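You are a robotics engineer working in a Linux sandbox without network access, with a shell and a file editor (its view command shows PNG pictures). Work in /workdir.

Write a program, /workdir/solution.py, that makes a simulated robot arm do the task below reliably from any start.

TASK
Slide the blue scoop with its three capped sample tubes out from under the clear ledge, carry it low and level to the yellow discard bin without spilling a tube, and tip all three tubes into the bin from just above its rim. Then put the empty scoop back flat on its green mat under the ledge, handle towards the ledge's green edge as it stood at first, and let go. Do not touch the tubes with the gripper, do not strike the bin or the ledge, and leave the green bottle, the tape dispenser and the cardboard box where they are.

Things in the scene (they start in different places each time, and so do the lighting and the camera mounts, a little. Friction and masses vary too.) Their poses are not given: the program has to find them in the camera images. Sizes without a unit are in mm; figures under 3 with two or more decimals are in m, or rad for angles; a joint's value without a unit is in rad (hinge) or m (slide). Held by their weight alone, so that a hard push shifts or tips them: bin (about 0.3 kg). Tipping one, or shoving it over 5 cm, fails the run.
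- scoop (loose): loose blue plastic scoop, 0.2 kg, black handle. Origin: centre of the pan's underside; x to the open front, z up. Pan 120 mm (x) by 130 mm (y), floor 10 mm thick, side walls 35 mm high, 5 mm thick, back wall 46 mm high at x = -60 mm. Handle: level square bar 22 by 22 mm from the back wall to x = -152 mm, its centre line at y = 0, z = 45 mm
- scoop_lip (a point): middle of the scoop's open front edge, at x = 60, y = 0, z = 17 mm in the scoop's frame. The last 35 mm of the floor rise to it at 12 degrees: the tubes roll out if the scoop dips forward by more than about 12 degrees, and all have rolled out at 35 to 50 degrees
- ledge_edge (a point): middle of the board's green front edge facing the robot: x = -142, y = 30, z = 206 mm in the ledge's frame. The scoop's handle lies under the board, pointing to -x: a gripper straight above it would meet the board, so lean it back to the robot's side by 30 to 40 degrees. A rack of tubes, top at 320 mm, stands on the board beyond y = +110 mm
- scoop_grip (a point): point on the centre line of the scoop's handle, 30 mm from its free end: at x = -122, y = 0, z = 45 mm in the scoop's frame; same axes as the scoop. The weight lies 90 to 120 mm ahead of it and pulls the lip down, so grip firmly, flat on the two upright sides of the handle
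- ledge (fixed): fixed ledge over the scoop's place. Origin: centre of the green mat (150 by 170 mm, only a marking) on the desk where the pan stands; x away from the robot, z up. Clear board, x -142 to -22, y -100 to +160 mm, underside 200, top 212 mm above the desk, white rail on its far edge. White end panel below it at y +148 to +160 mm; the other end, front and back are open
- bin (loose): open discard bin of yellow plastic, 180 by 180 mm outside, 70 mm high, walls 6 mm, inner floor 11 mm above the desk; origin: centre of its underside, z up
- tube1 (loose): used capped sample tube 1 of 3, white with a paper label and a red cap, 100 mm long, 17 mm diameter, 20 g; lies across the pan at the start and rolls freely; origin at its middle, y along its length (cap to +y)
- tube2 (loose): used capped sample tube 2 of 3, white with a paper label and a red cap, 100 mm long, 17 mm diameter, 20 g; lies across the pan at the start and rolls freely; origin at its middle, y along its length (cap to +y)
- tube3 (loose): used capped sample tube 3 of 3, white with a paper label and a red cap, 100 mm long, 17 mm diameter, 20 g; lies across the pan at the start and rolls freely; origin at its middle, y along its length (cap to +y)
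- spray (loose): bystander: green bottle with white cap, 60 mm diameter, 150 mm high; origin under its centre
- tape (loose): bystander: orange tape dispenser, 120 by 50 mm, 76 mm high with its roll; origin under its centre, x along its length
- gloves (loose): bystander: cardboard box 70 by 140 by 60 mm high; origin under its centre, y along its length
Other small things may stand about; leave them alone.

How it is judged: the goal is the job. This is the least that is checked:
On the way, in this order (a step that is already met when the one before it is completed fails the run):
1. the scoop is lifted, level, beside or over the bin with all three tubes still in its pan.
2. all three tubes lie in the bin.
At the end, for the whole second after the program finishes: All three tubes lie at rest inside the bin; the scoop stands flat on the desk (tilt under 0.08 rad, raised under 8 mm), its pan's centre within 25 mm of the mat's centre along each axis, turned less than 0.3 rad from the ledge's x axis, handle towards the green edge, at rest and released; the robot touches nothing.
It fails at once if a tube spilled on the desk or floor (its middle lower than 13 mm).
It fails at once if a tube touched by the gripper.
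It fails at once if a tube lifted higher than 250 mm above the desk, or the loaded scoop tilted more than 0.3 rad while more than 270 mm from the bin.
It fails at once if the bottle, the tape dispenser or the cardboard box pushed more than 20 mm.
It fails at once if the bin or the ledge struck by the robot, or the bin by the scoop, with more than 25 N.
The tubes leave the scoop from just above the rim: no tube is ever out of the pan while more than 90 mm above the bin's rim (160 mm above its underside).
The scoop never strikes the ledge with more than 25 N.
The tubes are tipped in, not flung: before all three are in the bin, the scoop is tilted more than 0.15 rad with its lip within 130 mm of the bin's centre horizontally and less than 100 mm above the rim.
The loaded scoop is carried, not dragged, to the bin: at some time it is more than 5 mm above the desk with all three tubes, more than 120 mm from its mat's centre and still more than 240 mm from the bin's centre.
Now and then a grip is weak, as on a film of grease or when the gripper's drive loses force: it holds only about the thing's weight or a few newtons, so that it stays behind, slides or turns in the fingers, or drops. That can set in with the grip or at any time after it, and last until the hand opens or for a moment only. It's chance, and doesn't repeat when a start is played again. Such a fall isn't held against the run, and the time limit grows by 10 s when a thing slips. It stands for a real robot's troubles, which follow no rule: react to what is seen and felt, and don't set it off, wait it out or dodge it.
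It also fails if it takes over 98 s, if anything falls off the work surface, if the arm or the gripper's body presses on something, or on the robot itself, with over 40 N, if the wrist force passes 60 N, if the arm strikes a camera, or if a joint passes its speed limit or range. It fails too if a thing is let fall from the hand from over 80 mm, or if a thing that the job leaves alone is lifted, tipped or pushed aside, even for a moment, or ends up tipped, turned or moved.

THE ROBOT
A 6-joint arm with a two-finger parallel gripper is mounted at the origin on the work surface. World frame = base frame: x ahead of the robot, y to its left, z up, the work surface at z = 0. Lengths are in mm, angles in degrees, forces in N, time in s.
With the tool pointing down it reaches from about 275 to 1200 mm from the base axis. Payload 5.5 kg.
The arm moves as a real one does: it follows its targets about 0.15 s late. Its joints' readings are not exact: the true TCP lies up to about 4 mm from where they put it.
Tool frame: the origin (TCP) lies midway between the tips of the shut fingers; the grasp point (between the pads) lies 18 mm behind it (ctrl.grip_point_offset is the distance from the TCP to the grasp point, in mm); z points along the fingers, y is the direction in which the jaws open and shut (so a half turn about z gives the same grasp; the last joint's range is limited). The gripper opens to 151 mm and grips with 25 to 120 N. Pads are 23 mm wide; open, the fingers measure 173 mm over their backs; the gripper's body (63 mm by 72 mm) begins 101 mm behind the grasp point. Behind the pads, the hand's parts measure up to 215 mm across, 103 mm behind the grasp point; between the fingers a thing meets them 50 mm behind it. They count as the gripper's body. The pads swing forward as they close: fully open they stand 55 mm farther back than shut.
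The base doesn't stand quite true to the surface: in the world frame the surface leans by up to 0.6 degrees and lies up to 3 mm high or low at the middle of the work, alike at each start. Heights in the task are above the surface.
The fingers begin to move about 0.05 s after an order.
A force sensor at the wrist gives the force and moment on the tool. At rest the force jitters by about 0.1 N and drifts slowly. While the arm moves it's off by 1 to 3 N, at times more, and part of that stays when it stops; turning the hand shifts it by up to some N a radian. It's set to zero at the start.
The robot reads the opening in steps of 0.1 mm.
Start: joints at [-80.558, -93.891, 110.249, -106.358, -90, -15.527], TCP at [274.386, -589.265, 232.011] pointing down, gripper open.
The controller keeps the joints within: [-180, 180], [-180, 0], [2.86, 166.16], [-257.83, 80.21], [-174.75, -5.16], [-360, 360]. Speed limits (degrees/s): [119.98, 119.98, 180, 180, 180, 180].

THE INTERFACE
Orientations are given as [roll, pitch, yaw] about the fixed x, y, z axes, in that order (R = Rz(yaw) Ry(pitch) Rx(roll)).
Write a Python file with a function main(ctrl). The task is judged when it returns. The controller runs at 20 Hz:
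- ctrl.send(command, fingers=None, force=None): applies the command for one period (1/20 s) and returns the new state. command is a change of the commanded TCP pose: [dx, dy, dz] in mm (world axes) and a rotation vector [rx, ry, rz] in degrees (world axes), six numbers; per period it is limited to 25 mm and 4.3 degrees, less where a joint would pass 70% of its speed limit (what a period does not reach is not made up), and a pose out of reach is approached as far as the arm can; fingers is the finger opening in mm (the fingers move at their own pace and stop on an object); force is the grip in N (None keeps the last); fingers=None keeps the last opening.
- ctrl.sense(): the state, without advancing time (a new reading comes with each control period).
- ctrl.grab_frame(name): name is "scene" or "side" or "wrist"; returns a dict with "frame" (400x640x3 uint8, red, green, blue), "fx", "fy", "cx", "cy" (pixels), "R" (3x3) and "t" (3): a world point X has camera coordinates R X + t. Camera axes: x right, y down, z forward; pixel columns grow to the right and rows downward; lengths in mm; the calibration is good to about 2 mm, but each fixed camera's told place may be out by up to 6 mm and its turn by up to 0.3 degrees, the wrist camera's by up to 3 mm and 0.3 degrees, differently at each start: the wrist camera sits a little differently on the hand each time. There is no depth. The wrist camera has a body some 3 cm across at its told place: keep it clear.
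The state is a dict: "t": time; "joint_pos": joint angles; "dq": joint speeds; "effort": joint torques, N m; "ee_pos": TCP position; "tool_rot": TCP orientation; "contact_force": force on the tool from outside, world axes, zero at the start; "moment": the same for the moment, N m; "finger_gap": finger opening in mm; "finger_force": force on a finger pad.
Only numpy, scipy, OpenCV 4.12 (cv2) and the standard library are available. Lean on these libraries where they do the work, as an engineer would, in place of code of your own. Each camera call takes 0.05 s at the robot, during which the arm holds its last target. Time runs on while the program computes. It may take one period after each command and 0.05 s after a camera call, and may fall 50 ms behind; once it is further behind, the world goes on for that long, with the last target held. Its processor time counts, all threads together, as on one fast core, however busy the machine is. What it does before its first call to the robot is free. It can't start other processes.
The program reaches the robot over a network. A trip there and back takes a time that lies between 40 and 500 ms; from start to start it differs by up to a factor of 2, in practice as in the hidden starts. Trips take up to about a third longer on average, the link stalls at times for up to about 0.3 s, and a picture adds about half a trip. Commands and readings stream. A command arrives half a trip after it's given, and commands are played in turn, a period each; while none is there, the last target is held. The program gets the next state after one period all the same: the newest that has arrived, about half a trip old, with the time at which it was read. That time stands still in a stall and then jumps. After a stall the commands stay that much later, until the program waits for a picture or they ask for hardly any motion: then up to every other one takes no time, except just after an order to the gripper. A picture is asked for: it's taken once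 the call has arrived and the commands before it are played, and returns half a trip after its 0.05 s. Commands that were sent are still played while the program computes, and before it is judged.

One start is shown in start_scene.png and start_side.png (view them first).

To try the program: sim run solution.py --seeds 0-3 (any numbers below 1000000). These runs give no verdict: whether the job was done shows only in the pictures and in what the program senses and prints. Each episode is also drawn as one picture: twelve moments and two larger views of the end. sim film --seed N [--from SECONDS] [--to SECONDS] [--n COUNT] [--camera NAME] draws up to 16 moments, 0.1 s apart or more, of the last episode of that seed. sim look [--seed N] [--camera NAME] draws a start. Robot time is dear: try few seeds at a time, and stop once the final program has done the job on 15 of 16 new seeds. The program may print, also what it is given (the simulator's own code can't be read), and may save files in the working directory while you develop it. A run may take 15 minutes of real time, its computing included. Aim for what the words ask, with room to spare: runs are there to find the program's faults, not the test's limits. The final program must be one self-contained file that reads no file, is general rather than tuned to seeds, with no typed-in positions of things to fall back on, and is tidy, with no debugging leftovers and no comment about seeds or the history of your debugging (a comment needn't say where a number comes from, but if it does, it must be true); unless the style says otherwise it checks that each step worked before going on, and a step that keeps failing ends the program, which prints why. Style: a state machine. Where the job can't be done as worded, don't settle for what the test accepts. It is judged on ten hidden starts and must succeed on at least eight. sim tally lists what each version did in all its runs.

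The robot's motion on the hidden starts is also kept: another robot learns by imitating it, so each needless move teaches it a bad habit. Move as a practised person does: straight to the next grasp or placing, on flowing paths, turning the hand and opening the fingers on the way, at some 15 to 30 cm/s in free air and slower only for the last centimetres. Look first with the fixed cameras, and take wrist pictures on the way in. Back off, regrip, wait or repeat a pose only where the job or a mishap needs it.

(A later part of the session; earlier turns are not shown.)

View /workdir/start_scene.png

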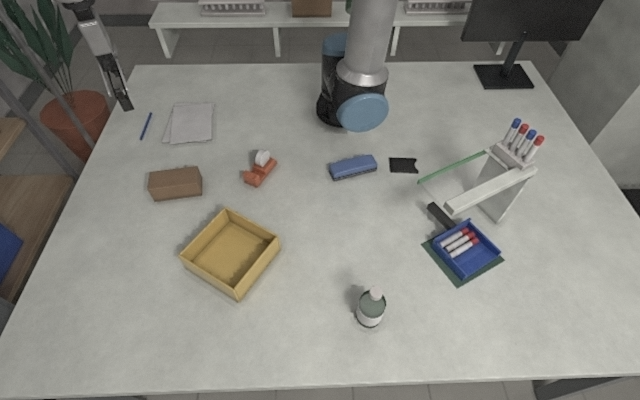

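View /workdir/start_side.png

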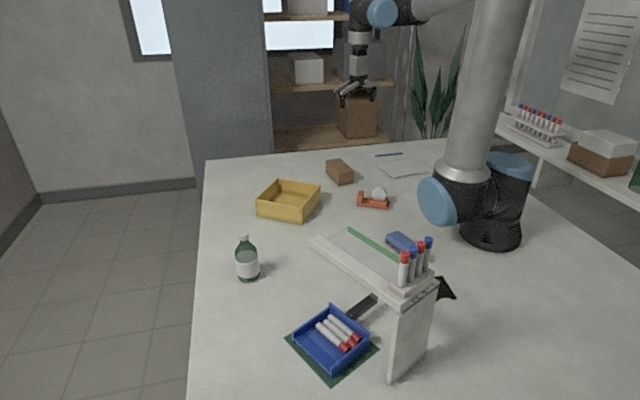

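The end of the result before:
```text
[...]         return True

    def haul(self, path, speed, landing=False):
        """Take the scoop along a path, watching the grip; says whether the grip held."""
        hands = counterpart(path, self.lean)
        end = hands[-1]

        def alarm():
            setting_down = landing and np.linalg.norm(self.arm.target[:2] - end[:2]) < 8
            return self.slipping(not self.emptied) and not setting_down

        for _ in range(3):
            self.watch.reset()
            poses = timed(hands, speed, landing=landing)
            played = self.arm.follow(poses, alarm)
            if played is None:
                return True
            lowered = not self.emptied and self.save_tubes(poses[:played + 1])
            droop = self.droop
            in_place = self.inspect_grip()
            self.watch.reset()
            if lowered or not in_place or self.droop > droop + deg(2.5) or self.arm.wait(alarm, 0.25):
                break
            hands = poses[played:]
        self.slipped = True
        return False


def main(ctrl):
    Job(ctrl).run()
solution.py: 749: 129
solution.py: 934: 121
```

```bash
cd /workdir && wc -l solution.py && sed -n 1,520p solution.py
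```

```bash
cd /workdir && sed -n 520,1030p solution.py
```

```text
1008 solution.py
"""Empty the scoop of sample tubes into the discard bin and put it back on its mat.

Units are mm, rad, N and s.
A spot is [x, y, yaw] of a thing standing on the desk.
A scoop pose is [x, y, z, heading, pitch] of the grip point on the handle; pitch dips the lip.
A hand pose is [x, y, z, heading, lean] of the grasp point; lean tilts the hand back from upright.
The wrist camera is kept on the trailing side of the hand, away from the ledge.
"""
import itertools
from collections import Counter, deque
from enum import Enum, auto

import cv2
import numpy as np
from scipy.interpolate import BSpline
from scipy.optimize import differential_evolution, least_squares
from scipy.spatial.transform import Rotation

cv2.setNumThreads(1)
deg = np.radians
DT = 0.05


def corners(xs, ys, zs):
    return np.array(list(itertools.product(xs, ys, zs)), float)


# The things, each in its own frame.
PAN = np.vstack([corners((-60, 60), (-65, 65), (0, 35)), corners((-60, -55), (-65, 65), (46,))])
PAN_SKIN = np.vstack([corners(np.linspace(-50, 55, 5), np.linspace(-55, 55, 5), (12,)),
                      corners(np.linspace(-55, 55, 5), (-60, 60), (28,)), corners((-57,), (-55, -30, 30, 55), (40,))])
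HANDLE_AXIS = corners(np.linspace(-148, -64, 12), (0,), (45,))
PAN_INSIDE = corners((-55, 42), (-58, 58), (18,))
LIP_EDGE = corners((60,), np.linspace(-65, 65, 7), (0,))
SCOOP_EDGE = np.vstack([LIP_EDGE, corners((30, 0, -30, -60), (-65, 65), (0,)), [(-152, 0, 34)]])
ORIGIN = np.zeros(3)
GRIP = np.array([-122.0, 0, 45])
FOOT = np.array([60.0, 0, 0])             # under the lip: the lowest point of the tipped scoop
HEEL = np.array([-60.0, 0, 0])            # under the back wall
LIP_REACH = FOOT[0] - GRIP[0]
BALANCE = np.array([-20.0, 0, 17])
SCOOP_MASS, TUBES_MASS = 0.2, 0.06        # kg
RIM = 70
BIN = corners((-90, 90), (-90, 90), (0, RIM))
LEDGE_BOXES = [((-142, -100, 200), (-22, 160, 212)),      # board
               ((-45, -100, 190), (-15, 160, 240)),       # rail
               ((-142, 148, 0), (-22, 160, 200)),         # end panel
               ((-142, 110, 212), (-22, 160, 320))]       # rack
GREEN_STRIP_MIDDLE = np.array([-137.0, 5, 208])           # the strip stops short at the rack
GREEN_STRIP_LENGTH = 212

# The robot.
SHOULDER_HEIGHT, UPPER_ARM, FOREARM, WRIST_OFFSET, WRIST_LINK = 181, 613, 572, 174, 120
WRIST_BACK, SENSOR_BACK, HAND_BACK = 381, 400, 178        # behind the grasp point
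HAND_MASS = 1.488                         # kg
MIN_SPAN = 200                            # shoulder to first wrist joint, to spare the elbow's limit
JOINT_SPEED = deg(60)
POSE_SCALE = np.array([1, 1, 1, 200, 200.0])              # turns a pose into lengths

# The job.
CARRY_HEIGHT = 13                         # so low that a scoop that slips keeps its tubes
RETURN_HEIGHT = 20
OVER_RIM, POUR_OVER_RIM = 20, 5
BIN_SIDE = 12                             # a scoop nearer than this may be resting on the bin
LIP_SHORT = 22                            # the lip stops this far before the bin's centre
TIP_ANGLE = deg(50)
MAX_DROOP = deg(12)                       # a scoop that hangs lower in the hand is gripped anew
SMALL_DIP = deg(12)                       # up to this, a slipped scoop is laid down where it is
STANDOFF = 70
MARGIN, LEAST_MARGIN = 28, 6
LOOK_GAP, NEAR_GAP, HANDLE_GAP, EMPTY_GAP = 120, 46, 22, 11
GRIP_FORCE = 120
BUMP_FORCE = 25
FREE_SPEED, CARRY_SPEED, NEAR_SPEED = 290, 190, 150
MAX_MISFIT = 2.5                          # pixels between a seen outline and its model
MAX_FAILURES = 7


class State(Enum):
    SURVEY = auto()
    REACH = auto()
    LOOK = auto()
    ENTER = auto()
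    CLOSE = auto()
    CARRY = auto()
    TIP = auto()
    RETURN = auto()
    RELEASE = auto()
    PARK = auto()
    LAY_DOWN = auto()
    REGRIP = auto()
    SEARCH = auto()
    DONE = auto()


class StepFailed(Exception):
    """A step did not work; `then` is the state that puts it right, if the step knows one."""

    def __init__(self, why, then=None):
        super().__init__(why)
        self.then = then


class TubeSpilled(Exception):
    """A tube lies on the desk, which the robot may not put right: it must not touch the tubes."""


# ---------------------------------------------------------------- geometry

def wrap(angle):
    return (angle + np.pi) % (2 * np.pi) - np.pi


def smoothstep(u):
    u = np.clip(u, 0, 1)
    return u * u * (3 - 2 * u)


def travelled(points):
    return np.r_[0, np.cumsum(np.linalg.norm(np.diff(points, axis=0), axis=1))]


def axes(heading, pitch):
    """Rows x, y, z of a frame turned to `heading`, with its nose down by `pitch`."""
    ch, sh, cp, sp = np.cos(heading), np.sin(heading), np.cos(pitch), np.sin(pitch)
    rows = [ch * cp, sh * cp, -sp, -sh, ch, 0 * ch, ch * sp, sh * sp, cp]
    return np.stack(rows, -1).reshape(np.shape(heading) + (3, 3))


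def place(spot, points):
    """Points of a thing standing at `spot`, in the world."""
    return np.asarray(points, float) @ axes(spot[2], 0.0) + (spot[0], spot[1], 0)


def local(spot, points):
    """World points in the frame of a thing standing at `spot`."""
    return (np.asarray(points, float) - (spot[0], spot[1], 0)) @ axes(spot[2], 0.0).T


def tool_axes(hand):
    """Rows x, y, z of the tool frame."""
    return axes(hand[..., 3], np.pi - hand[..., 4])


def backed_off(hand, distance):
    return np.concatenate([hand[..., :3] - distance * tool_axes(hand)[..., 2, :], hand[..., 3:]], -1)


def counterpart(pose, lean):
    """Hand pose for a scoop pose, and the reverse, if the hand leans by `lean` on the level scoop."""
    return pose * (1, 1, 1, 1, -1) + (0, 0, 0, 0, lean)


def on_scoop(scoop, points):
    """One point or several of the scoop, in the world, at one scoop pose or several."""
    offset = (points - GRIP) @ axes(scoop[..., 3], scoop[..., 4])
    return offset + (scoop[..., :3] if points.ndim == 1 else scoop[..., None, :3])


def scoop_at(spot, height=0.0):
    return np.r_[place(spot, GRIP + (0, 0, height)), spot[2], 0]


def pitched(scoop, pitch):
    """Scoop poses turned about their foot to the given pitch."""
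    heading, pitch = np.broadcast_arrays(scoop[..., 3], pitch)
    grip = on_scoop(scoop, FOOT) + (GRIP - FOOT) @ axes(heading, pitch)
    return np.concatenate([grip, heading[..., None], pitch[..., None]], -1)


def raised(pose, height):
    return pose + np.multiply.outer(height, (0, 0, 1, 0, 0))


def box_distance(points, low, high):
    beyond = np.maximum(low - points, points - high)
    return np.sqrt((np.maximum(beyond, 0) ** 2).sum(-1)) + np.minimum(beyond.max(-1), 0)


# ---------------------------------------------------------------- seeing

class View:
    """A calibrated picture, with white-balanced colour scores."""

    def __init__(self, shot):
        self.R, self.t = np.array(shot["R"]), np.array(shot["t"])
        self.focal = np.array([shot["fx"], shot["fy"]])
        self.centre = np.array([shot["cx"], shot["cy"]])
        self.eye = -self.R.T @ self.t
        rgb = cv2.GaussianBlur(shot["frame"].astype(np.float32), (0, 0), 0.7)
        sample = rgb[::6, ::6].reshape(-1, 3)
        greys = sample[np.ptp(sample, axis=1) < 0.25 * sample.mean(1)]
        desk = greys[greys.mean(1) >= np.median(greys.mean(1))]
        r, g, b = cv2.split(rgb * (160 / np.median(desk, axis=0)))
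        total = r + g + b + 30
        self.red = (r - np.maximum(g, b)) / total
        self.green = (g - np.maximum(r, b)) / total
        self.blue = (b - np.maximum(r, g) - 3) / total        # the offset leaves out bluish shadows
        self.yellow = (np.minimum(r, g) - b - np.maximum(r - g, 0) / 2) / total
        self.black = (np.abs(b - g) + np.abs(r - g) < 0.04 * total) * np.clip((430 - total) / 150, 0, 1)

    def project(self, points):
        seen = np.asarray(points, float) @ self.R.T + self.t
        return seen[..., :2] / seen[..., 2:] * self.focal + self.centre

    def on_plane(self, pixels, z):
        ray = (np.asarray(pixels, float) - self.centre) / self.focal
        ray = np.concatenate([ray, np.ones_like(ray[..., :1])], -1) @ self.R
        return self.eye + ray * (z - self.eye[2]) / ray[..., 2:]

    def sample(self, image, points):
        """Values of an image at a table of world points."""
        return cv2.remap(image, self.project(points).astype(np.float32), None, cv2.INTER_LINEAR)

    def outside(self, pixels, points):
        """Signed distance of pixels from the convex silhouette of world points."""
        seen = self.project(points)
        hull = seen[cv2.convexHull(seen.astype(np.float32), returnPoints=False)[:, 0]]
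        edge = np.roll(hull, -1, 0) - hull
        normal = np.c_[edge[:, 1], -edge[:, 0]] / np.linalg.norm(edge, axis=1, keepdims=True)
        return (pixels @ normal.T - (hull * normal).sum(1)).max(-1)


def blurred(image, sigma):
    return cv2.GaussianBlur(image.astype(np.float32), (0, 0), sigma)


def patches(score, level, min_area, trim=0.0, grain=1):
    """Pixels of each patch above `level`, largest first, less those under `trim` of its median and specks."""
    _, labels, stats, _ = cv2.connectedComponentsWithStats((score > level).astype(np.uint8))
    found = []
    for i in np.argsort(-stats[:, 4]):
        x, y, w, h, area = stats[i]
        if i and area >= min_area:
            values, inside = score[y:y + h, x:x + w], labels[y:y + h, x:x + w] == i
            strong = (inside & (values > trim * np.median(values[inside]))).astype(np.uint8)
            strong = cv2.morphologyEx(strong, cv2.MORPH_OPEN, np.ones((grain, grain), np.uint8))
            if strong.any():
                found.append(np.argwhere(strong)[:, ::-1] + (x, y))
    return found


def outline(view, score, expected, trim, last_row=None):
    """Points round the convex hull of the coloured patch nearest to the `expected` world points.

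    With `last_row`, the fingers cut the thing into pieces and hide it below that pixel row."""
    found = patches(score, 0.022, 200, trim, grain=3)
    away = [view.outside(patch.mean(0), expected) for patch in found]
    if not found or min(away) > 50:
        return np.empty((0, 2))
    pieces = [patch for patch, distance in zip(found, away) if distance <= (50 if last_row else max(min(away), -10))]
    hull = cv2.convexHull(np.vstack(pieces).astype(np.float32))[:, 0]
    hull = np.vstack([hull, hull[:1]])
    along = travelled(hull)
    at = np.linspace(0, along[-1], 80, endpoint=False)
    points = np.c_[np.interp(at, along, hull[:, 0]), np.interp(at, along, hull[:, 1])]
    return points[points[:, 1] < last_row] if last_row else points


def fit_silhouette(sightings, shape, guess, spread):
    """Parameters, about `spread` from `guess`, at which `shape` has the sighted outlines; and the misfit in pixels."""
    sightings = [(view, pixels) for view, pixels in sightings if len(pixels) > 10]
    if not sightings:
        return guess, np.inf

    def misfit(u):
        points = shape(guess + u * spread)
        return np.concatenate([view.outside(pixels, points) for view, pixels in sightings] + [u])

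    fit = least_squares(misfit, np.zeros(len(guess)), loss="soft_l1", f_scale=0.7, ftol=1e-3, max_nfev=30)
    return guess + fit.x * spread, np.abs(fit.fun[:-len(guess)]).clip(0, 5).mean()


def fit_scoop(view, guess, spread, last_row=None):
    """Scoop pose, about `spread` from `guess`, that matches the blue pan's outline; and the misfit in pixels."""
    sighting = view, outline(view, view.blue, on_scoop(guess, PAN), 0.35, last_row)
    return fit_silhouette([sighting], lambda pose: on_scoop(pose, PAN), guess, np.array(spread))


def search_scoop(views, guess):
    """Scoop pose near `guess` at which all views show a blue pan and a black bar."""
    evidence = []
    for view in views:
        sigma = 5 * view.focal[0] / np.linalg.norm(view.eye - guess[:3])
        bar = blurred(view.black, sigma) - 0.5 * blurred(view.black, 3 * sigma)
        evidence.append((view, blurred(view.blue > 0.012, sigma), bar))

    def cost(poses):
        pan, handle = on_scoop(poses.T, PAN_SKIN), on_scoop(poses.T, HANDLE_AXIS)
        return -np.mean([0.5 * view.sample(blue, pan).mean(1) + 0.7 * view.sample(bar, handle).mean(1)
                         for view, blue, bar in evidence], 0)

    bounds = [(guess[0] - 120, guess[0] + 120), (guess[1] - 120, guess[1] + 120), (25, 220),
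              (guess[3] - 0.8, guess[3] + 0.8), (-0.3, 1.3)]
    fit = differential_evolution(cost, bounds, popsize=40, maxiter=80, tol=1e-3, rng=0, polish=False,
                                 vectorized=True, updating="deferred")
    if -fit.fun < 0.45:
        raise StepFailed("the scoop cannot be found", State.SEARCH)
    return fit.x


def find_ledge(view):
    """Spot of the mat, from the long thin green strip on the board's edge."""
    found = []
    for patch in patches(view.green, 0.012, 60, trim=0.4):
        points = view.on_plane(patch, GREEN_STRIP_MIDDLE[2])[:, :2]
        middle = points.mean(0)
        ahead = np.linalg.eigh(np.cov(points.T))[1][:, 0]
        ahead *= np.sign(ahead @ middle)
        along = (points - middle) @ (-ahead[1], ahead[0])
        error = abs(np.ptp(along) - GREEN_STRIP_LENGTH) + 10 * max(0, ((points - middle) @ ahead).std() - 7)
        strip = np.r_[middle, np.arctan2(ahead[1], ahead[0])]
        mat = place(strip, (0, (along.min() + along.max()) / 2, 0) - GREEN_STRIP_MIDDLE)
        if error < 60 and mat[0] > 0 and np.hypot(*mat[:2]) < 1200:
            found.append((error, np.r_[mat[:2], strip[2]]))
    if not found:
        raise StepFailed("the ledge's green edge is not in sight")
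    return min(found, key=lambda item: item[0])[1]


def find_bin(views):
    for patch in patches(views[0].yellow, 0.05, 800)[:2]:
        guess = np.r_[views[0].on_plane(patch.mean(0), RIM / 2)[:2], 0]
        sightings = [(view, outline(view, view.yellow, place(guess, BIN), 0.2)) for view in views]
        fits = [fit_silhouette(sightings, lambda spot: place(spot, BIN), guess + (0, 0, yaw), np.array([30, 30, 0.5]))
                for yaw in deg([0, 30, 60])]
        spot, misfit = min(fits, key=lambda fit: fit[1])
        if misfit < MAX_MISFIT + 1:               # two cameras never agree exactly
            return spot
    raise StepFailed("the bin is not in sight")


def find_bystanders(views, ledge, bin_spot):
    """Boxes (spot, low, high) round the green bottle and the other coloured things on the desk."""
    x, y = np.meshgrid(np.arange(150, 1200, 6.0), np.arange(-900, 900, 6.0))
    shoulder = np.dstack([x, y, np.full_like(x, 95)])
    green = np.prod([view.sample(blurred(view.green, 4), shoulder).clip(0) for view in views], 0)
    green[box_distance(local(ledge, shoulder)[..., :2], (-340, -130), (130, 190)) < 0] = 0
    if green.max() < 5e-6:
        raise StepFailed("the bottle is not in sight")
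    bottle = shoulder[np.unravel_index(green.argmax(), green.shape)]
    boxes = [(np.r_[bottle[:2], ledge[2] / 2], (-42, -42, 0), (42, 42, 160))]
    for patch in patches(views[0].red, 0.035, 200) + patches(views[0].blue, 0.02, 200):
        centre, size, angle = cv2.minAreaRect(views[0].on_plane(patch, 35)[:, :2].astype(np.float32))
        known = min(np.linalg.norm(spot[:2] - centre) for spot in (ledge, bin_spot)) < 130
        if not known and centre[0] > 200 and max(size) < 250:
            half = np.array(size) / 2
            boxes.append((np.r_[centre, deg(angle)], np.r_[-half, 0], np.r_[half, 80]))
    return boxes


def find_caps(view, before):
    """Pixel positions of the red caps that were not there in the view `before`."""
    old = cv2.dilate((before.red > 0.04).astype(np.uint8), np.ones((5, 5), np.uint8))
    return np.reshape([patch.mean(0) for patch in patches(view.red * (old == 0), 0.11, 8)], (-1, 2))


# ---------------------------------------------------------------- planning

def hand_spheres(gap):
    """Spheres (x, y, z, radius) that cover hand and wrist, in tool axes from the grasp point."""
    knuckle = 45 + gap / 4
    finger = [(0, gap / 2 + 3, 5, 14), (0, gap / 2 + 8, -25, 16), (0, (gap / 2 + knuckle) / 2 + 5, -60, 24),
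              (0, knuckle, -103, 28)]
    body = [(0, 0, -z, 38) for z in (120, 140, 160, 180, 205)] + [(0, 0, -z, 50) for z in (250, 300, 360)]
    camera = [(100, -12, -206, 26), (60, -6, -215, 22)]
    return np.array(finger + [(x, -y, z, r) for x, y, z, r in finger] + body + camera)


def arm_shape(hand):
    """How far the wrist keeps from the shoulder, and the angles of base, upper arm and forearm."""
    tool = tool_axes(hand)[..., 2, :]
    wrist = hand[..., :3] - WRIST_BACK * tool
    radius = np.hypot(wrist[..., 0], wrist[..., 1])
    out = np.sqrt(np.maximum(radius ** 2 - WRIST_OFFSET ** 2, 1))
    base = np.arctan2(wrist[..., 1], wrist[..., 0]) - np.arctan2(WRIST_OFFSET, out)
    tilt = np.arctan2(tool[..., 0] * np.cos(base) + tool[..., 1] * np.sin(base), -tool[..., 2])
    out = out - WRIST_LINK * np.cos(tilt)
    up = wrist[..., 2] - WRIST_LINK * np.sin(tilt) - SHOULDER_HEIGHT
    span, rise = np.hypot(out, up), np.arctan2(up, out)
    skew = (UPPER_ARM ** 2 - FOREARM ** 2) / span
    upper = rise + np.arccos(np.clip((span + skew) / (2 * UPPER_ARM), -1, 1))
    fore = rise - np.arccos(np.clip((span - skew) / (2 * FOREARM), -1, 1))
    return np.minimum(span, radius - 70), np.stack([base, upper, fore], -1)


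def smooth_path(control_points, guess, penalty):
    """Short, smooth spline with little `penalty`; `control_points` maps parameters to its seven poses."""
    knots = np.r_[0, 0, 0, np.linspace(0, 1, 5), 1, 1, 1]
    basis = BSpline.design_matrix(np.linspace(0, 1, 32), knots, 3).toarray()

    def residuals(batch):
        poses = basis @ control_points(batch)
        step = np.diff(poses * POSE_SCALE, axis=1)
        terms = 0.5 * step, 5 * np.diff(step, axis=1), 3 * np.minimum(penalty(poses), 0)
        return np.hstack([term.reshape(len(batch), -1) for term in terms])

    def jacobian(x):
        values = residuals(x + np.vstack([np.zeros_like(x), 0.1 * np.eye(len(x))]))
        return (values[1:] - values[0]).T / 0.1

    fit = least_squares(lambda x: residuals(x[None])[0], guess, jacobian, x_scale=30, ftol=3e-3, max_nfev=20)
    return BSpline(knots, control_points(fit.x[None])[0], 3)(np.linspace(0, 1, 160))


class Planner:
    """Paths that keep hand and scoop clear of things, and the arm clear of itself."""

    def __init__(self, ledge, bin_spot, bystanders):
        self.ledge, self.bin, self.bystanders = ledge, bin_spot, bystanders
        self.desk = 0.0

    def align(self, shift):
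        """Correct mat and desk by how far the wrist camera finds the scoop from where the fixed one did."""
        self.ledge, self.desk = self.ledge + (shift[0], shift[1], 0), shift[2]

    def clearance(self, points):
        """Distance of each point from the ledge and the bystanders."""
        at_ledge = local(self.ledge, points)
        return np.min([box_distance(at_ledge, low, high) for low, high in LEDGE_BOXES]
                      + [box_distance(local(spot, points), low, high) for spot, low, high in self.bystanders], 0)

    def from_bin(self, points):
        """Level distance of points from the bin's walls, negative over the bin."""
        return box_distance(local(self.bin, points)[..., :2], BIN[0, :2], BIN[-1, :2])

    def at_bin(self, scoop):
        return self.from_bin(on_scoop(scoop, SCOOP_EDGE)).min() < BIN_SIDE

    def hand_room(self, hand, gap):
        """Clearance of each part of the hand, and the elbow's reserve on the same scale."""
        spheres = hand_spheres(gap)
        centres = hand[..., None, :3] + spheres[:, :3] @ tool_axes(hand)
        free = np.minimum(self.clearance(centres), box_distance(local(self.bin, centres), BIN[0], BIN[-1]))
        reserve = 0.55 * (arm_shape(hand)[0][..., None] - MIN_SPAN) + MARGIN
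        return np.concatenate([free - spheres[:, 3], reserve], -1)

    def scoop_room(self, scoop, lean):
        return np.concatenate([self.hand_room(counterpart(scoop, lean), HANDLE_GAP),
                               self.clearance(on_scoop(scoop, SCOOP_EDGE))], -1)

    @staticmethod
    def require_clear(room):
        if room.min() < min(LEAST_MARGIN, room[0].min() - 3):
            raise StepFailed("there is no clear path")

    def mat(self):
        return scoop_at(self.ledge, self.desk)

    def best_lean(self, scoop):
        """The lean that leaves most room, both for taking the scoop and for putting it on the mat."""
        leans, ends = deg(np.arange(31, 40)), raised(np.array([scoop, self.mat()]), 10)
        room = [self.hand_room(counterpart(ends, lean), HANDLE_GAP).min() for lean in leans]
        return leans[np.argmax(np.minimum(room, MARGIN) - np.abs(leans - deg(35)))]

    def spare_lean(self, lean, wanted):
        """How much of the `wanted` further lean the arm has room for at the mat."""
        extra = np.linspace(0, max(0, wanted), 10)
        span = arm_shape(counterpart(self.mat(), lean) + np.outer(extra, (0, 0, 0, 0, 1)))[0]
        return extra[span > MIN_SPAN - 10].max(initial=0)

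    def reach(self, start, goal):
        """Path of the open hand."""
        def control_points(batch):
            ends = np.broadcast_to([start, goal], (len(batch), 2, 5))
            return np.concatenate([ends[:, :1], batch.reshape(-1, 5, 5) / POSE_SCALE, ends[:, 1:]], 1)

        def penalty(poses):
            return np.dstack([self.hand_room(poses, LOOK_GAP) - MARGIN - 10, poses[..., 2] - min(start[2], goal[2])])

        guess = start + np.array([[0.08], [0.25], [0.5], [0.75], [0.92]]) * (goal - start)
        radius = np.linalg.norm(guess[:, :2], axis=1, keepdims=True)
        guess[:, :2] *= np.maximum(1, min(np.hypot(*start[:2]), np.hypot(*goal[:2])) / radius)
        path = smooth_path(control_points, (guess * POSE_SCALE).ravel(), penalty)
        self.require_clear(self.hand_room(path, LOOK_GAP))
        return path

    def over_bin(self, heading):
        """Level scoop poses with the lip where the tubes are to leave it."""
        back = LIP_SHORT + LIP_REACH
        return np.stack(np.broadcast_arrays(self.bin[0] - back * np.cos(heading), self.bin[1] - back * np.sin(heading),
                                            self.desk + GRIP[2] + RIM + OVER_RIM, heading, 0), -1)

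    def carry(self, start, lean, height, goal=None, to_bin=True):
        """Level scoop path from rest on the desk, `height` above it, and rising just before the bin.

        Without a `goal` it ends over the bin at the handiest heading."""
        flat = [0, 1, 3]

        def control_points(batch):
            control = np.tile(start, (len(batch), 7, 1))
            control[:, 1:6, flat] = batch[:, :15].reshape(-1, 5, 3) / POSE_SCALE[flat]
            control[:, 6] = self.over_bin(batch[:, 15] / POSE_SCALE[3]) if goal is None else goal
            return control

        def with_height(poses):
            to_go = self.from_bin(on_scoop(poses, SCOOP_EDGE)).min(-1)
            rise = to_bin * np.maximum.accumulate(smoothstep((85 - to_go) / 75), -1)
            wanted = self.desk + GRIP[2] + height + rise * (RIM + OVER_RIM - CARRY_HEIGHT)
            return raised(poses, wanted - poses[..., 2]), to_go

        def penalty(poses):
            poses, to_go = with_height(poses)
            return np.dstack([self.scoop_room(poses, lean), to_go + 1e3 * to_bin]) - MARGIN

        towards = self.bin[:2] - start[:2]
        turn = wrap(np.arctan2(towards[1], towards[0]) - start[3])
        end = self.over_bin(start[3] + 0.75 * turn) if goal is None else goal
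        guess = (start + np.array([[0.08], [0.25], [0.5], [0.75], [0.92]]) * (end - start)) * POSE_SCALE
        guess = np.r_[guess[:, flat].ravel(), [end[3] * POSE_SCALE[3]] if goal is None else []]
        path, to_go = with_height(smooth_path(control_points, guess, penalty))

        along = travelled(path[:, flat] * POSE_SCALE[flat])
        path = self.leave_desk(start, path, along / np.clip(to_go[0] - 20, 1, 40))
        if not to_bin:
            path = self.leave_desk(goal, path[:0:-1], (along[-1] - along[::-1]) / 40)[::-1]
            path = np.vstack([start, path])
        self.require_clear(self.scoop_room(path, lean))
        return path
```

```text

    @staticmethod
    def leave_desk(rest, path, progress):
        """The path from `rest`, going straight up at first and at its own height once `progress` is 1."""
        missing = np.maximum(path[:, 2] - rest[2] - 5, 0) * (1 - np.minimum(progress, 1)) ** 3
        return np.vstack([rest, raised(path, -missing)])

    def tip(self, start, angle):
        """Scoop path from `start`, at the bin, that tips about the foot and lowers it close to the rim."""
        ready = pitched(self.over_bin(start[3]), start[4])
        if np.linalg.norm(ready[:2] - start[:2]) < 10:
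            ready = start
        share = np.linspace(0, 1, 40)
        path = pitched(ready, start[4] + share * (angle - start[4]))
        sink = on_scoop(ready, FOOT)[2] - self.desk - RIM - POUR_OVER_RIM
        path = raised(path, -sink * share * min(1, angle / TIP_ANGLE))
        return np.vstack([start, raised(start, max(0, ready[2] - start[2])), path])

    def put_back(self, start, lean, height):
        """Scoop path from `start`, tipped over the bin, that levels out on the way to the mat."""
        level = self.carry(self.mat(), lean, height, goal=pitched(start, 0.0))[::-1]
        along = travelled(on_scoop(level, FOOT))
        path = pitched(level, start[4] * (1 - np.minimum(along / 130, 1)) ** 2)
        path = raised(path, (start[2] - path[0, 2]) * (1 - np.minimum(along / 25, 1)) ** 2)
        self.require_clear(self.scoop_room(path, lean))
        return path

    def park(self, start, lean, droop):
        """Path of a scoop that hangs `droop` low in the hand to just above a roomy place near the bin."""
        foot = on_scoop(start, FOOT)[2] - self.desk
        at_bin = self.at_bin(start)
        cruise = max(foot, RIM + OVER_RIM if at_bin else CARRY_HEIGHT)
        lifted = raised(start, max(0, RIM + POUR_OVER_RIM - foot) * at_bin)
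        levelled = pitched(lifted, np.linspace(start[4], droop, 30))
        levelled = raised(levelled, np.linspace(0, cruise - foot - (lifted - start)[2], 30))

        places = corners(start[3] + deg(np.arange(-40, 41, 10)), np.arange(140, 261, 20), np.arange(-150, 151, 30))
        flat = np.array([scoop_at(np.r_[place(np.r_[self.bin[:2], heading], (-back, side, 0))[:2], heading], self.desk)
                         for heading, back, side in places])
        above = raised(pitched(flat, droop), cruise)
        ways = np.concatenate([np.linspace(levelled[-1], above, 12), np.linspace(above, raised(above, 8 - cruise), 4)])
        room = np.min([self.scoop_room(ways, lean + droop)[3:].min((0, 2)), self.scoop_room(flat, lean).min(1),
                       self.hand_room(backed_off(counterpart(flat, lean), STANDOFF), LOOK_GAP).min(1),
                       self.from_bin(on_scoop(flat, SCOOP_EDGE)).min(1) - BIN_SIDE], 0)
        best = np.argmax(np.minimum(room, MARGIN) - 0.05 * np.linalg.norm((above - levelled[-1]) * POSE_SCALE, axis=1))
        if room[best] < LEAST_MARGIN:
            raise StepFailed("there is no room to put the scoop down")
        return np.vstack([start, levelled, ways[:, best]])


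def timed(path, speed, acceleration=600.0, landing=False):
    """Hand poses along a path, one a period, slowing for bends and, if `landing`, for the last centimetre."""
    along = travelled(path * POSE_SCALE)
    if along[-1] < 0.1:
        return path[-1:]
    at, step = np.linspace(0, along[-1], int(along[-1] / 3) + 4, retstep=True)
    path = np.stack([np.interp(at, along, column) for column in path.T], 1)
    bend = np.linalg.norm(np.diff(path * POSE_SCALE, 2, axis=0), axis=1) / step ** 2
    joint_turn = np.abs(np.gradient(arm_shape(path)[1], step, axis=0)).max(1)
    limit = np.minimum(speed, JOINT_SPEED / (joint_turn + 1e-9))
    if landing:
        limit = np.minimum(limit, 35 + 5 * (at[-1] - at))
    squared = np.r_[0, np.minimum(limit[1:-1] ** 2, 1.5 * acceleration / (bend + 1e-9)), 0]
    pace = np.sqrt((squared + 2 * acceleration * np.abs(at[:, None] - at)).min(1))
    clock = np.r_[0, np.cumsum(2 * step / (pace[1:] + pace[:-1]))]
    ticks = np.linspace(0, clock[-1], int(np.ceil(clock[-1] / DT)) + 1)
    progress = np.cumsum(np.convolve(np.diff(np.interp(ticks, clock, at)), (0.25, 0.5, 0.25)))
    return np.stack([np.interp(progress, at, column) for column in path.T], 1)


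# ---------------------------------------------------------------- moving and feeling

class Arm:
    """Streams hand poses to the controller and keeps its latest readings."""

    def __init__(self, ctrl):
        self.ctrl = ctrl
        self.readings = deque([ctrl.sense()], 3)
        self.order = {}
        self.target = self.hand(self.state)

    @property
    def state(self):
        return self.readings[-1]

    def hand(self, state):
        """Hand pose of a reading."""
        x, y, z = Rotation.from_euler("xyz", state["tool_rot"], degrees=True).as_matrix().T
        grasp = np.array(state["ee_pos"]) - self.ctrl.grip_point_offset * z
        return np.r_[grasp, np.arctan2(-y[0], y[1]), np.arctan2(-x[2], -z[2])]

    def fingers(self, gap=None, force=None):
        """Order for the gripper, sent with the next pose."""
        self.order = {"fingers": gap, "force": force}

    def step(self, hand):
        old, new = tool_axes(self.target), tool_axes(hand)
        shift = hand[:3] - self.target[:3] + self.ctrl.grip_point_offset * (new[2] - old[2])
        turn = Rotation.from_matrix(new.T @ old).as_rotvec(degrees=True)
        state = self.ctrl.send(np.r_[shift, turn], **self.order)
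        self.target, self.order = hand, {}
        if state["t"] > self.state["t"]:
            self.readings.append(state)

    def follow(self, poses, alarm=lambda: False):
        """Play the poses; returns the index at which `alarm` stopped them, if it did.  A bump makes it back up."""
        limit = BUMP_FORCE + max(0, self.force() - 10)
        for i, pose in enumerate(poses):
            self.step(pose)
            if self.force() > limit:
                for earlier in poses[max(0, i - 12):i][::-1]:
                    self.step(earlier)
                raise StepFailed("the hand met something")
            if alarm():
                return i
        return None

    def force(self):
        return np.linalg.norm(self.state["contact_force"])

    def wait(self, condition, timeout):
        """Hold still until `condition`; says whether it came."""
        for _ in range(round(timeout / DT)):
            self.step(self.target)
            if condition():
                return True
        return False

    def lag(self):
        return np.linalg.norm((self.hand(self.state) - self.target) * POSE_SCALE)

    def settle(self):
        """Wait for the hand to arrive; if it stays short with nothing in its way, go on from where it is."""
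        if not self.wait(lambda: self.lag() < 2, 1.2) and self.lag() > 5 and self.force() < 10:
            self.target = self.hand(self.state)

    def look(self, camera):
        view = View(self.ctrl.grab_frame(camera))
        state = self.ctrl.sense()
        if state["t"] > self.state["t"]:
            self.readings.append(state)
        return view

    def load(self, lean):
        """Moment about the jaws' axis (N m) that is not the hand's own, and what 1 kg of scoop would give."""
        gaps = np.diff([state["t"] for state in self.readings])
        if len(gaps) < 2 or gaps.max() > 0.13:
            return None
        hands = np.array([self.hand(state) for state in self.readings])
        tool = tool_axes(hands)
        sensor = hands[1, :3] - SENSOR_BACK * tool[1, 2]

        def per_kg(centres):
            acceleration = np.diff(np.diff(centres, axis=0) / gaps[:, None], axis=0)[0] / gaps.mean()
            return np.cross(centres[1] - sensor, (0, 0, -9810) - acceleration) @ tool[1, 1] / 1e6

        own = HAND_MASS * per_kg(hands[:, :3] - HAND_BACK * tool[:, 2])
        return self.readings[1]["moment"] @ tool[1, 1] - own, per_kg(on_scoop(counterpart(hands, lean), BALANCE))


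class SlipWatch:
    """Tells from finger force and wrist moment when the hand no longer bears the whole scoop."""

    LOST_SHARE = 1.15         # N m per kg: a third of the level scoop's moment

    def __init__(self, arm):
        self.arm = arm
        self.zeros, self.weighings = deque([0.0], 9), []
        self.short, self.patience, self.seen = 0, 2, None

    def tare(self):
        """Note the moment that the empty hand shows."""
        load = self.arm.load(0.0)
        if load is not None:
            self.zeros.append(load[0])

    def scoop_mass(self):
        return np.median(self.weighings) if len(self.weighings) >= 6 else SCOOP_MASS

    def reset(self, patience=2):
        """Start watching; a slip is `patience` light readings in a row."""
        self.short, self.patience = 0, patience

    def slipping(self, lean, tubes, aloft):
        """`tubes` is the mass in the pan; the moment counts only with the grasp point above the height `aloft`."""
        state = self.arm.state
        if state["finger_force"] < 0.7 * GRIP_FORCE or state["finger_gap"] < EMPTY_GAP:
            return True
        load = self.arm.load(lean)
        if load is not None and state is not self.seen and self.arm.hand(self.arm.readings[1])[2] > aloft:
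            moment, per_kg = load[0] - np.median(self.zeros), load[1]
            light = moment < (self.scoop_mass() + tubes) * (per_kg - self.LOST_SHARE)
            self.short, self.seen = self.short + 1 if light else 0, state
            if tubes and not light:
                self.weighings.append(moment / per_kg - tubes)
        return self.short >= self.patience


# ---------------------------------------------------------------- the job

class Job:
    """The state machine: each handler does one step, checks it, and names the next state."""

    def __init__(self, ctrl):
        self.arm = Arm(ctrl)
        self.watch = SlipWatch(self.arm)
        self.plan = self.first_view = None
        self.fixed_views = []
        self.scoop = None                 # where it was last seen or put
        self.lean = None                  # of the hand on the level scoop
        self.droop = 0.0                  # how far the scoop has turned down in the fingers
        self.rest_height = 0.0            # of the grasp point, with the scoop on the desk
        self.aligned = self.holding = self.slipped = self.emptied = self.spilled = False

    def run(self):
        state, failures = State.SURVEY, Counter()
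        while state is not State.DONE:
            try:
                state = getattr(self, "do_" + state.name.lower())()
            except StepFailed as failure:
                failures[state] += 1
                if failures[state] >= MAX_FAILURES:
                    print(f"Giving up: {state.name} failed {failures[state]} times, last because {failure}.")
                    return
                print(f"{state.name}: {failure}.")
                state = failure.then or self.fallback()
            except TubeSpilled:
                print("Giving up: the scoop slipped beside the bin and spilled tubes on the desk.")
                return
        print("The scoop is back on its mat,", "but a tube missed the bin." if self.spilled else "and the tubes are in the bin.")

    def fallback(self):
        if self.plan is None:
            return State.SURVEY
        return State.PARK if self.holding else State.SEARCH

    # The job itself.

    def do_survey(self):
        views = [self.arm.look("scene"), self.arm.look("side")]
        ledge, bin_spot = find_ledge(views[0]), find_bin(views)
        self.scoop, misfit = fit_scoop(views[0], scoop_at(ledge), (30, 30, 0, 0.3, 0))
        if misfit > MAX_MISFIT:
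            raise StepFailed("the scoop is not in sight at the ledge")
        self.plan = Planner(ledge, bin_spot, find_bystanders(views, ledge, bin_spot))
        self.first_view = views[0]
        return State.REACH

    def do_reach(self):
        self.lean = self.plan.best_lean(self.scoop)
        path = self.plan.reach(self.arm.target, backed_off(self.grasp(), STANDOFF))
        self.arm.fingers(LOOK_GAP)
        self.arm.follow(timed(path, FREE_SPEED))
        return State.LOOK

    def do_look(self):
        """Measure the scoop from the hand, before taking it or after putting it down."""
        view = self.arm.look("wrist")
        if self.on_desk(self.scoop):
            scoop, misfit = fit_scoop(view, self.scoop, (20, 20, 2, 0.2, 0))
            if misfit > MAX_MISFIT or not self.on_desk(scoop):
                raise StepFailed("the scoop does not lie as expected", State.SEARCH)
        else:
            scoop = search_scoop(self.fixed_views + [view], self.scoop)
        if not self.aligned:
            self.plan.align(on_scoop(scoop, ORIGIN) - on_scoop(self.scoop, ORIGIN))
            self.aligned = True
        self.scoop = scoop
        if self.emptied and self.on_mat(scoop):
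            return State.DONE
        if np.linalg.norm((backed_off(self.grasp(), STANDOFF) - self.arm.target) * POSE_SCALE) > 45:
            raise StepFailed("the scoop lies aside of the hand", State.REACH)
        return State.ENTER

    def do_enter(self):
        grasp = self.grasp()
        bend = np.array([self.arm.target, backed_off(grasp, 0.75 * STANDOFF), backed_off(grasp, 0.4 * STANDOFF), grasp])
        path = BSpline([0] * 4 + [1] * 4, bend, 3)(np.linspace(0, 1, 30))
        self.arm.fingers(NEAR_GAP)
        self.arm.follow(timed(path, NEAR_SPEED), self.watch.tare)
        return State.CLOSE

    def do_close(self):
        arm = self.arm
        arm.fingers(0, GRIP_FORCE)
        arm.wait(lambda: arm.state["finger_gap"] < HANDLE_GAP, 1.5)
        firm = arm.wait(lambda: arm.state["finger_force"] > 0.8 * GRIP_FORCE, 0.5)
        if not EMPTY_GAP < arm.state["finger_gap"] < HANDLE_GAP + 4 or arm.lag() > 8:
            arm.settle()
            raise StepFailed("the fingers missed the handle", State.RELEASE)
        if not firm:
            raise StepFailed("the grip is weak", State.REGRIP)
        self.holding, self.droop = True, 0.0
        self.slipped = not self.on_desk(self.scoop)
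        self.rest_height = self.plan.mat()[2] if self.slipped else self.scoop[2]
        if self.slipped:
            return self.after_slip()
        return State.RETURN if self.emptied else State.CARRY

    def do_carry(self):
        if self.haul(self.plan.carry(self.carried(), self.lean, CARRY_HEIGHT), CARRY_SPEED):
            return State.TIP
        if self.scoop[4] > SMALL_DIP and self.tubes_seen(self.arm.look("scene"))[1]:
            raise TubeSpilled
        raise StepFailed("the scoop slipped in the fingers", self.after_slip())

    def do_tip(self):
        """Tip the tubes out.  A scoop that has slipped leans on the rim and needs less turning of the hand."""
        start = self.carried()
        angle = max(start[4] + deg(12), deg(30) if self.slipped else TIP_ANGLE)
        poses = timed(counterpart(self.plan.tip(start, angle), self.lean), NEAR_SPEED)
        self.watch.reset(patience=4)                  # rolling tubes jolt the reading
        stop = self.arm.follow(poses, lambda: not self.slipped and self.slipping(False) and self.carried()[4] < deg(38))
        view = self.arm.look("scene")
        self.slipped |= not self.inspect_grip() or self.droop > (MAX_DROOP if stop is None else deg(4))
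        in_pan, self.spilled = self.tubes_seen(view)
        if self.scoop[4] < deg(38 if self.slipped else 47) or in_pan and self.scoop[4] < deg(65):
            raise StepFailed("the scoop is not empty yet", State.TIP)
        self.emptied = True
        if self.slipped:
            raise StepFailed("the scoop slipped while tipping", State.PARK)
        return State.RETURN

    def do_return(self):
        extra = self.plan.spare_lean(self.lean, self.droop - deg(1))
        self.lean, self.droop = self.lean + extra, self.droop - extra
        start, height = self.carried(), RETURN_HEIGHT + LIP_REACH * self.droop
        if self.on_desk(start):
            path = self.plan.carry(start, self.lean, height, goal=self.plan.mat(), to_bin=False)
        else:
            path = self.plan.put_back(start, self.lean, height)
        if not self.haul(path, FREE_SPEED, landing=True):
            raise StepFailed("the scoop slipped in the fingers", self.after_slip())
        self.scoop = self.plan.mat()
        return State.RELEASE

    def do_release(self):
        lost = self.arm.state["finger_gap"] < EMPTY_GAP or not self.on_desk(self.scoop)
        self.let_go(LOOK_GAP)
        self.arm.follow(timed(np.array([self.arm.target, backed_off(self.arm.target, STANDOFF)]), NEAR_SPEED))
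        return State.SEARCH if lost else State.LOOK

    # Putting mishaps right.

    def do_park(self):
        """Bring a slipped scoop to where it can be laid down.

        Held firmly, it is lifted clear of the bin as it hangs; held limply, it is drawn off the rim."""
        self.inspect_grip()
        if self.after_slip() is not State.LAY_DOWN:
            droop = 0.0 if self.plan.at_bin(self.scoop) and self.grip_is_limp() else self.droop
            path = self.plan.park(counterpart(self.arm.target, self.lean + droop), self.lean, droop)
            self.arm.follow(timed(counterpart(path, self.lean + droop), NEAR_SPEED))
            self.inspect_grip()
        return State.LAY_DOWN

    def do_lay_down(self):
        """Set the lip on the desk and swing the handle down about it."""
        scoop, desk = self.scoop.copy(), self.plan.desk
        if on_scoop(scoop, FOOT)[2] < desk:           # the heel is what the camera sees best
            heel = on_scoop(scoop, HEEL)
            scoop[4] = np.arcsin(np.clip((heel[2] - desk) / (FOOT - HEEL)[0], 0, 1))
            scoop[:3] += heel - on_scoop(scoop, HEEL)
        path = pitched(raised(scoop, desk - on_scoop(scoop, FOOT)[2]), np.linspace(scoop[4], 0, 20))
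        hands = self.arm.target + (np.vstack([scoop, path]) - scoop) * (1, 1, 1, 0, 0)
        hands[:, 2] = np.clip(hands[:, 2], min(path[-1, 2], hands[0, 2]), hands[0, 2])
        self.arm.follow(timed(hands, NEAR_SPEED, landing=True))
        self.scoop = path[-1]
        still_in_reach = scoop[4] < SMALL_DIP and np.linalg.norm((self.grasp() - hands[-1]) * POSE_SCALE) < 20
        return State.REGRIP if still_in_reach and not (self.emptied and self.on_mat(self.scoop)) else State.RELEASE

    def do_regrip(self):
        self.let_go(NEAR_GAP)
        self.arm.follow(timed(np.array([self.arm.target, self.grasp()]), NEAR_SPEED))
        return State.CLOSE

    def do_search(self):
        """Find a scoop that has got away: flat on the desk, or leaning on the bin."""
        self.fixed_views = [self.arm.look("scene"), self.arm.look("side")]
        scoop = search_scoop(self.fixed_views + [self.arm.look("wrist")], self.scoop)
        middle = on_scoop(scoop, ORIGIN)
        if middle[2] < self.plan.desk + 15 and abs(scoop[4]) < deg(13) and self.plan.from_bin(middle) > 0:
            scoop = scoop_at(np.r_[middle[:2], scoop[3]], self.plan.desk)
        self.scoop = scoop
        return State.REACH

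    # Shared by the states.

    def grasp(self):
        """Hand pose for taking the scoop; shallower on the bin, to keep the fingertips off the rim."""
        return backed_off(counterpart(self.scoop, self.lean), 0 if self.on_desk(self.scoop) else 5)

    def carried(self):
        """Pose of the scoop if it is still in the hand as it was gripped."""
        return counterpart(self.arm.target, self.lean)

    def on_desk(self, scoop):
        return abs(scoop[4]) < deg(2) and abs(scoop[2] - self.plan.mat()[2]) < 16

    def on_mat(self, scoop):
        off = local(self.plan.ledge, on_scoop(scoop, ORIGIN))[:2]
        return self.on_desk(scoop) and np.abs(off).max() < 12 and abs(wrap(scoop[3] - self.plan.ledge[2])) < 0.12

    def after_slip(self):
        """The state to go on with when the scoop is in the hand, but not as it should be."""
        lip = on_scoop(self.scoop, LIP_EDGE)
        on_rim = self.plan.from_bin(lip).min() < 0 and lip[:, 2].min() > self.plan.desk + RIM / 2
        if not self.emptied and (on_rim or self.plan.from_bin(lip).max() < 0):
            return State.TIP
        return State.PARK if self.plan.at_bin(self.scoop) or abs(self.scoop[4]) > SMALL_DIP else State.LAY_DOWN

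    def tubes_seen(self, view):
        """Whether the scene camera's view shows a tube in the pan, and one on the desk near the bin."""
        caps = find_caps(view, self.first_view)
        beside = np.minimum(view.outside(caps, place(self.plan.bin, BIN)), view.outside(caps, on_scoop(self.scoop, PAN)))
        on_desk = (beside > 4) & (self.plan.from_bin(view.on_plane(caps, 10)) < 200)
        return (view.outside(caps, on_scoop(self.scoop, PAN_INSIDE)) < 0).any(), on_desk.any()

    def let_go(self, gap):
        arm = self.arm
        arm.wait(lambda: False, 0.15)                 # the arm follows that much late
        arm.fingers(gap)
        if not arm.wait(lambda: arm.state["finger_gap"] > HANDLE_GAP + 3, 2):
            raise StepFailed("the fingers do not open", State.RELEASE)
        self.holding = False

    def slipping(self, loaded):
        return self.watch.slipping(self.lean, TUBES_MASS * loaded, self.rest_height + 5 + LIP_REACH * self.droop)

    def inspect_grip(self):
        """Stop and measure with the wrist camera how the scoop hangs; says whether it is still at the grip point."""
        self.arm.settle()
        view = self.arm.look("wrist")
        gripped = counterpart(self.arm.hand(self.arm.state), self.lean)
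        if self.arm.state["finger_gap"] < EMPTY_GAP:
            self.scoop = gripped
            raise StepFailed("the scoop has dropped", State.RELEASE)
        fingers_row = view.project(gripped[:3])[1] + 4
        self.scoop, misfit = fit_scoop(view, gripped, (1, 1, 1, 0.02, 0.3), fingers_row)
        if misfit > MAX_MISFIT:
            self.scoop = gripped
        self.droop = max(0, self.scoop[4] - gripped[4])
        return misfit <= MAX_MISFIT and np.linalg.norm(self.scoop[:3] - gripped[:3]) < 8

    def grip_is_limp(self):
        """Turn the hand back a little, and see and feel whether the scoop comes along."""
        droop, turn = self.droop, np.clip(self.carried()[4] + deg(5), 0, deg(15))
        self.arm.follow(timed(self.arm.target + np.outer((0, turn), (0, 0, 0, 0, 1)), NEAR_SPEED))
        self.inspect_grip()
        self.watch.reset()
        return self.droop > droop + deg(4) or self.arm.wait(lambda: self.slipping(False), 0.25)

    def save_tubes(self, way):
        """Unless it is at the rim already, take the handle down at once, before the tubes roll over the dipped lip."""
        if self.plan.from_bin(on_scoop(self.carried(), SCOOP_EDGE)).min() < 5:
            return False
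        low = way[way[:, 2] <= max(way[0, 2], self.rest_height + CARRY_HEIGHT + 8)][-1].copy()
        low[2] = min(low[2], self.rest_height + 4)
        self.arm.follow(timed(np.array([self.arm.target, low]), FREE_SPEED, acceleration=1500))
        return True

    def haul(self, path, speed, landing=False):
        """Take the scoop along a path, watching the grip; says whether the grip held."""
        hands = counterpart(path, self.lean)
        end = hands[-1]

        def alarm():
            setting_down = landing and np.linalg.norm(self.arm.target[:2] - end[:2]) < 8
            return self.slipping(not self.emptied) and not setting_down

        for _ in range(3):
            self.watch.reset()
            poses = timed(hands, speed, landing=landing)
            played = self.arm.follow(poses, alarm)
            if played is None:
                return True
            lowered = not self.emptied and self.save_tubes(poses[:played + 1])
            droop = self.droop
            in_place = self.inspect_grip()
            self.watch.reset()
            if lowered or not in_place or self.droop > droop + deg(2.5) or self.arm.wait(alarm, 0.25):
                break
            hands = poses[played:]
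        self.slipped = True
        return False


def main(ctrl):
    Job(ctrl).run()
```

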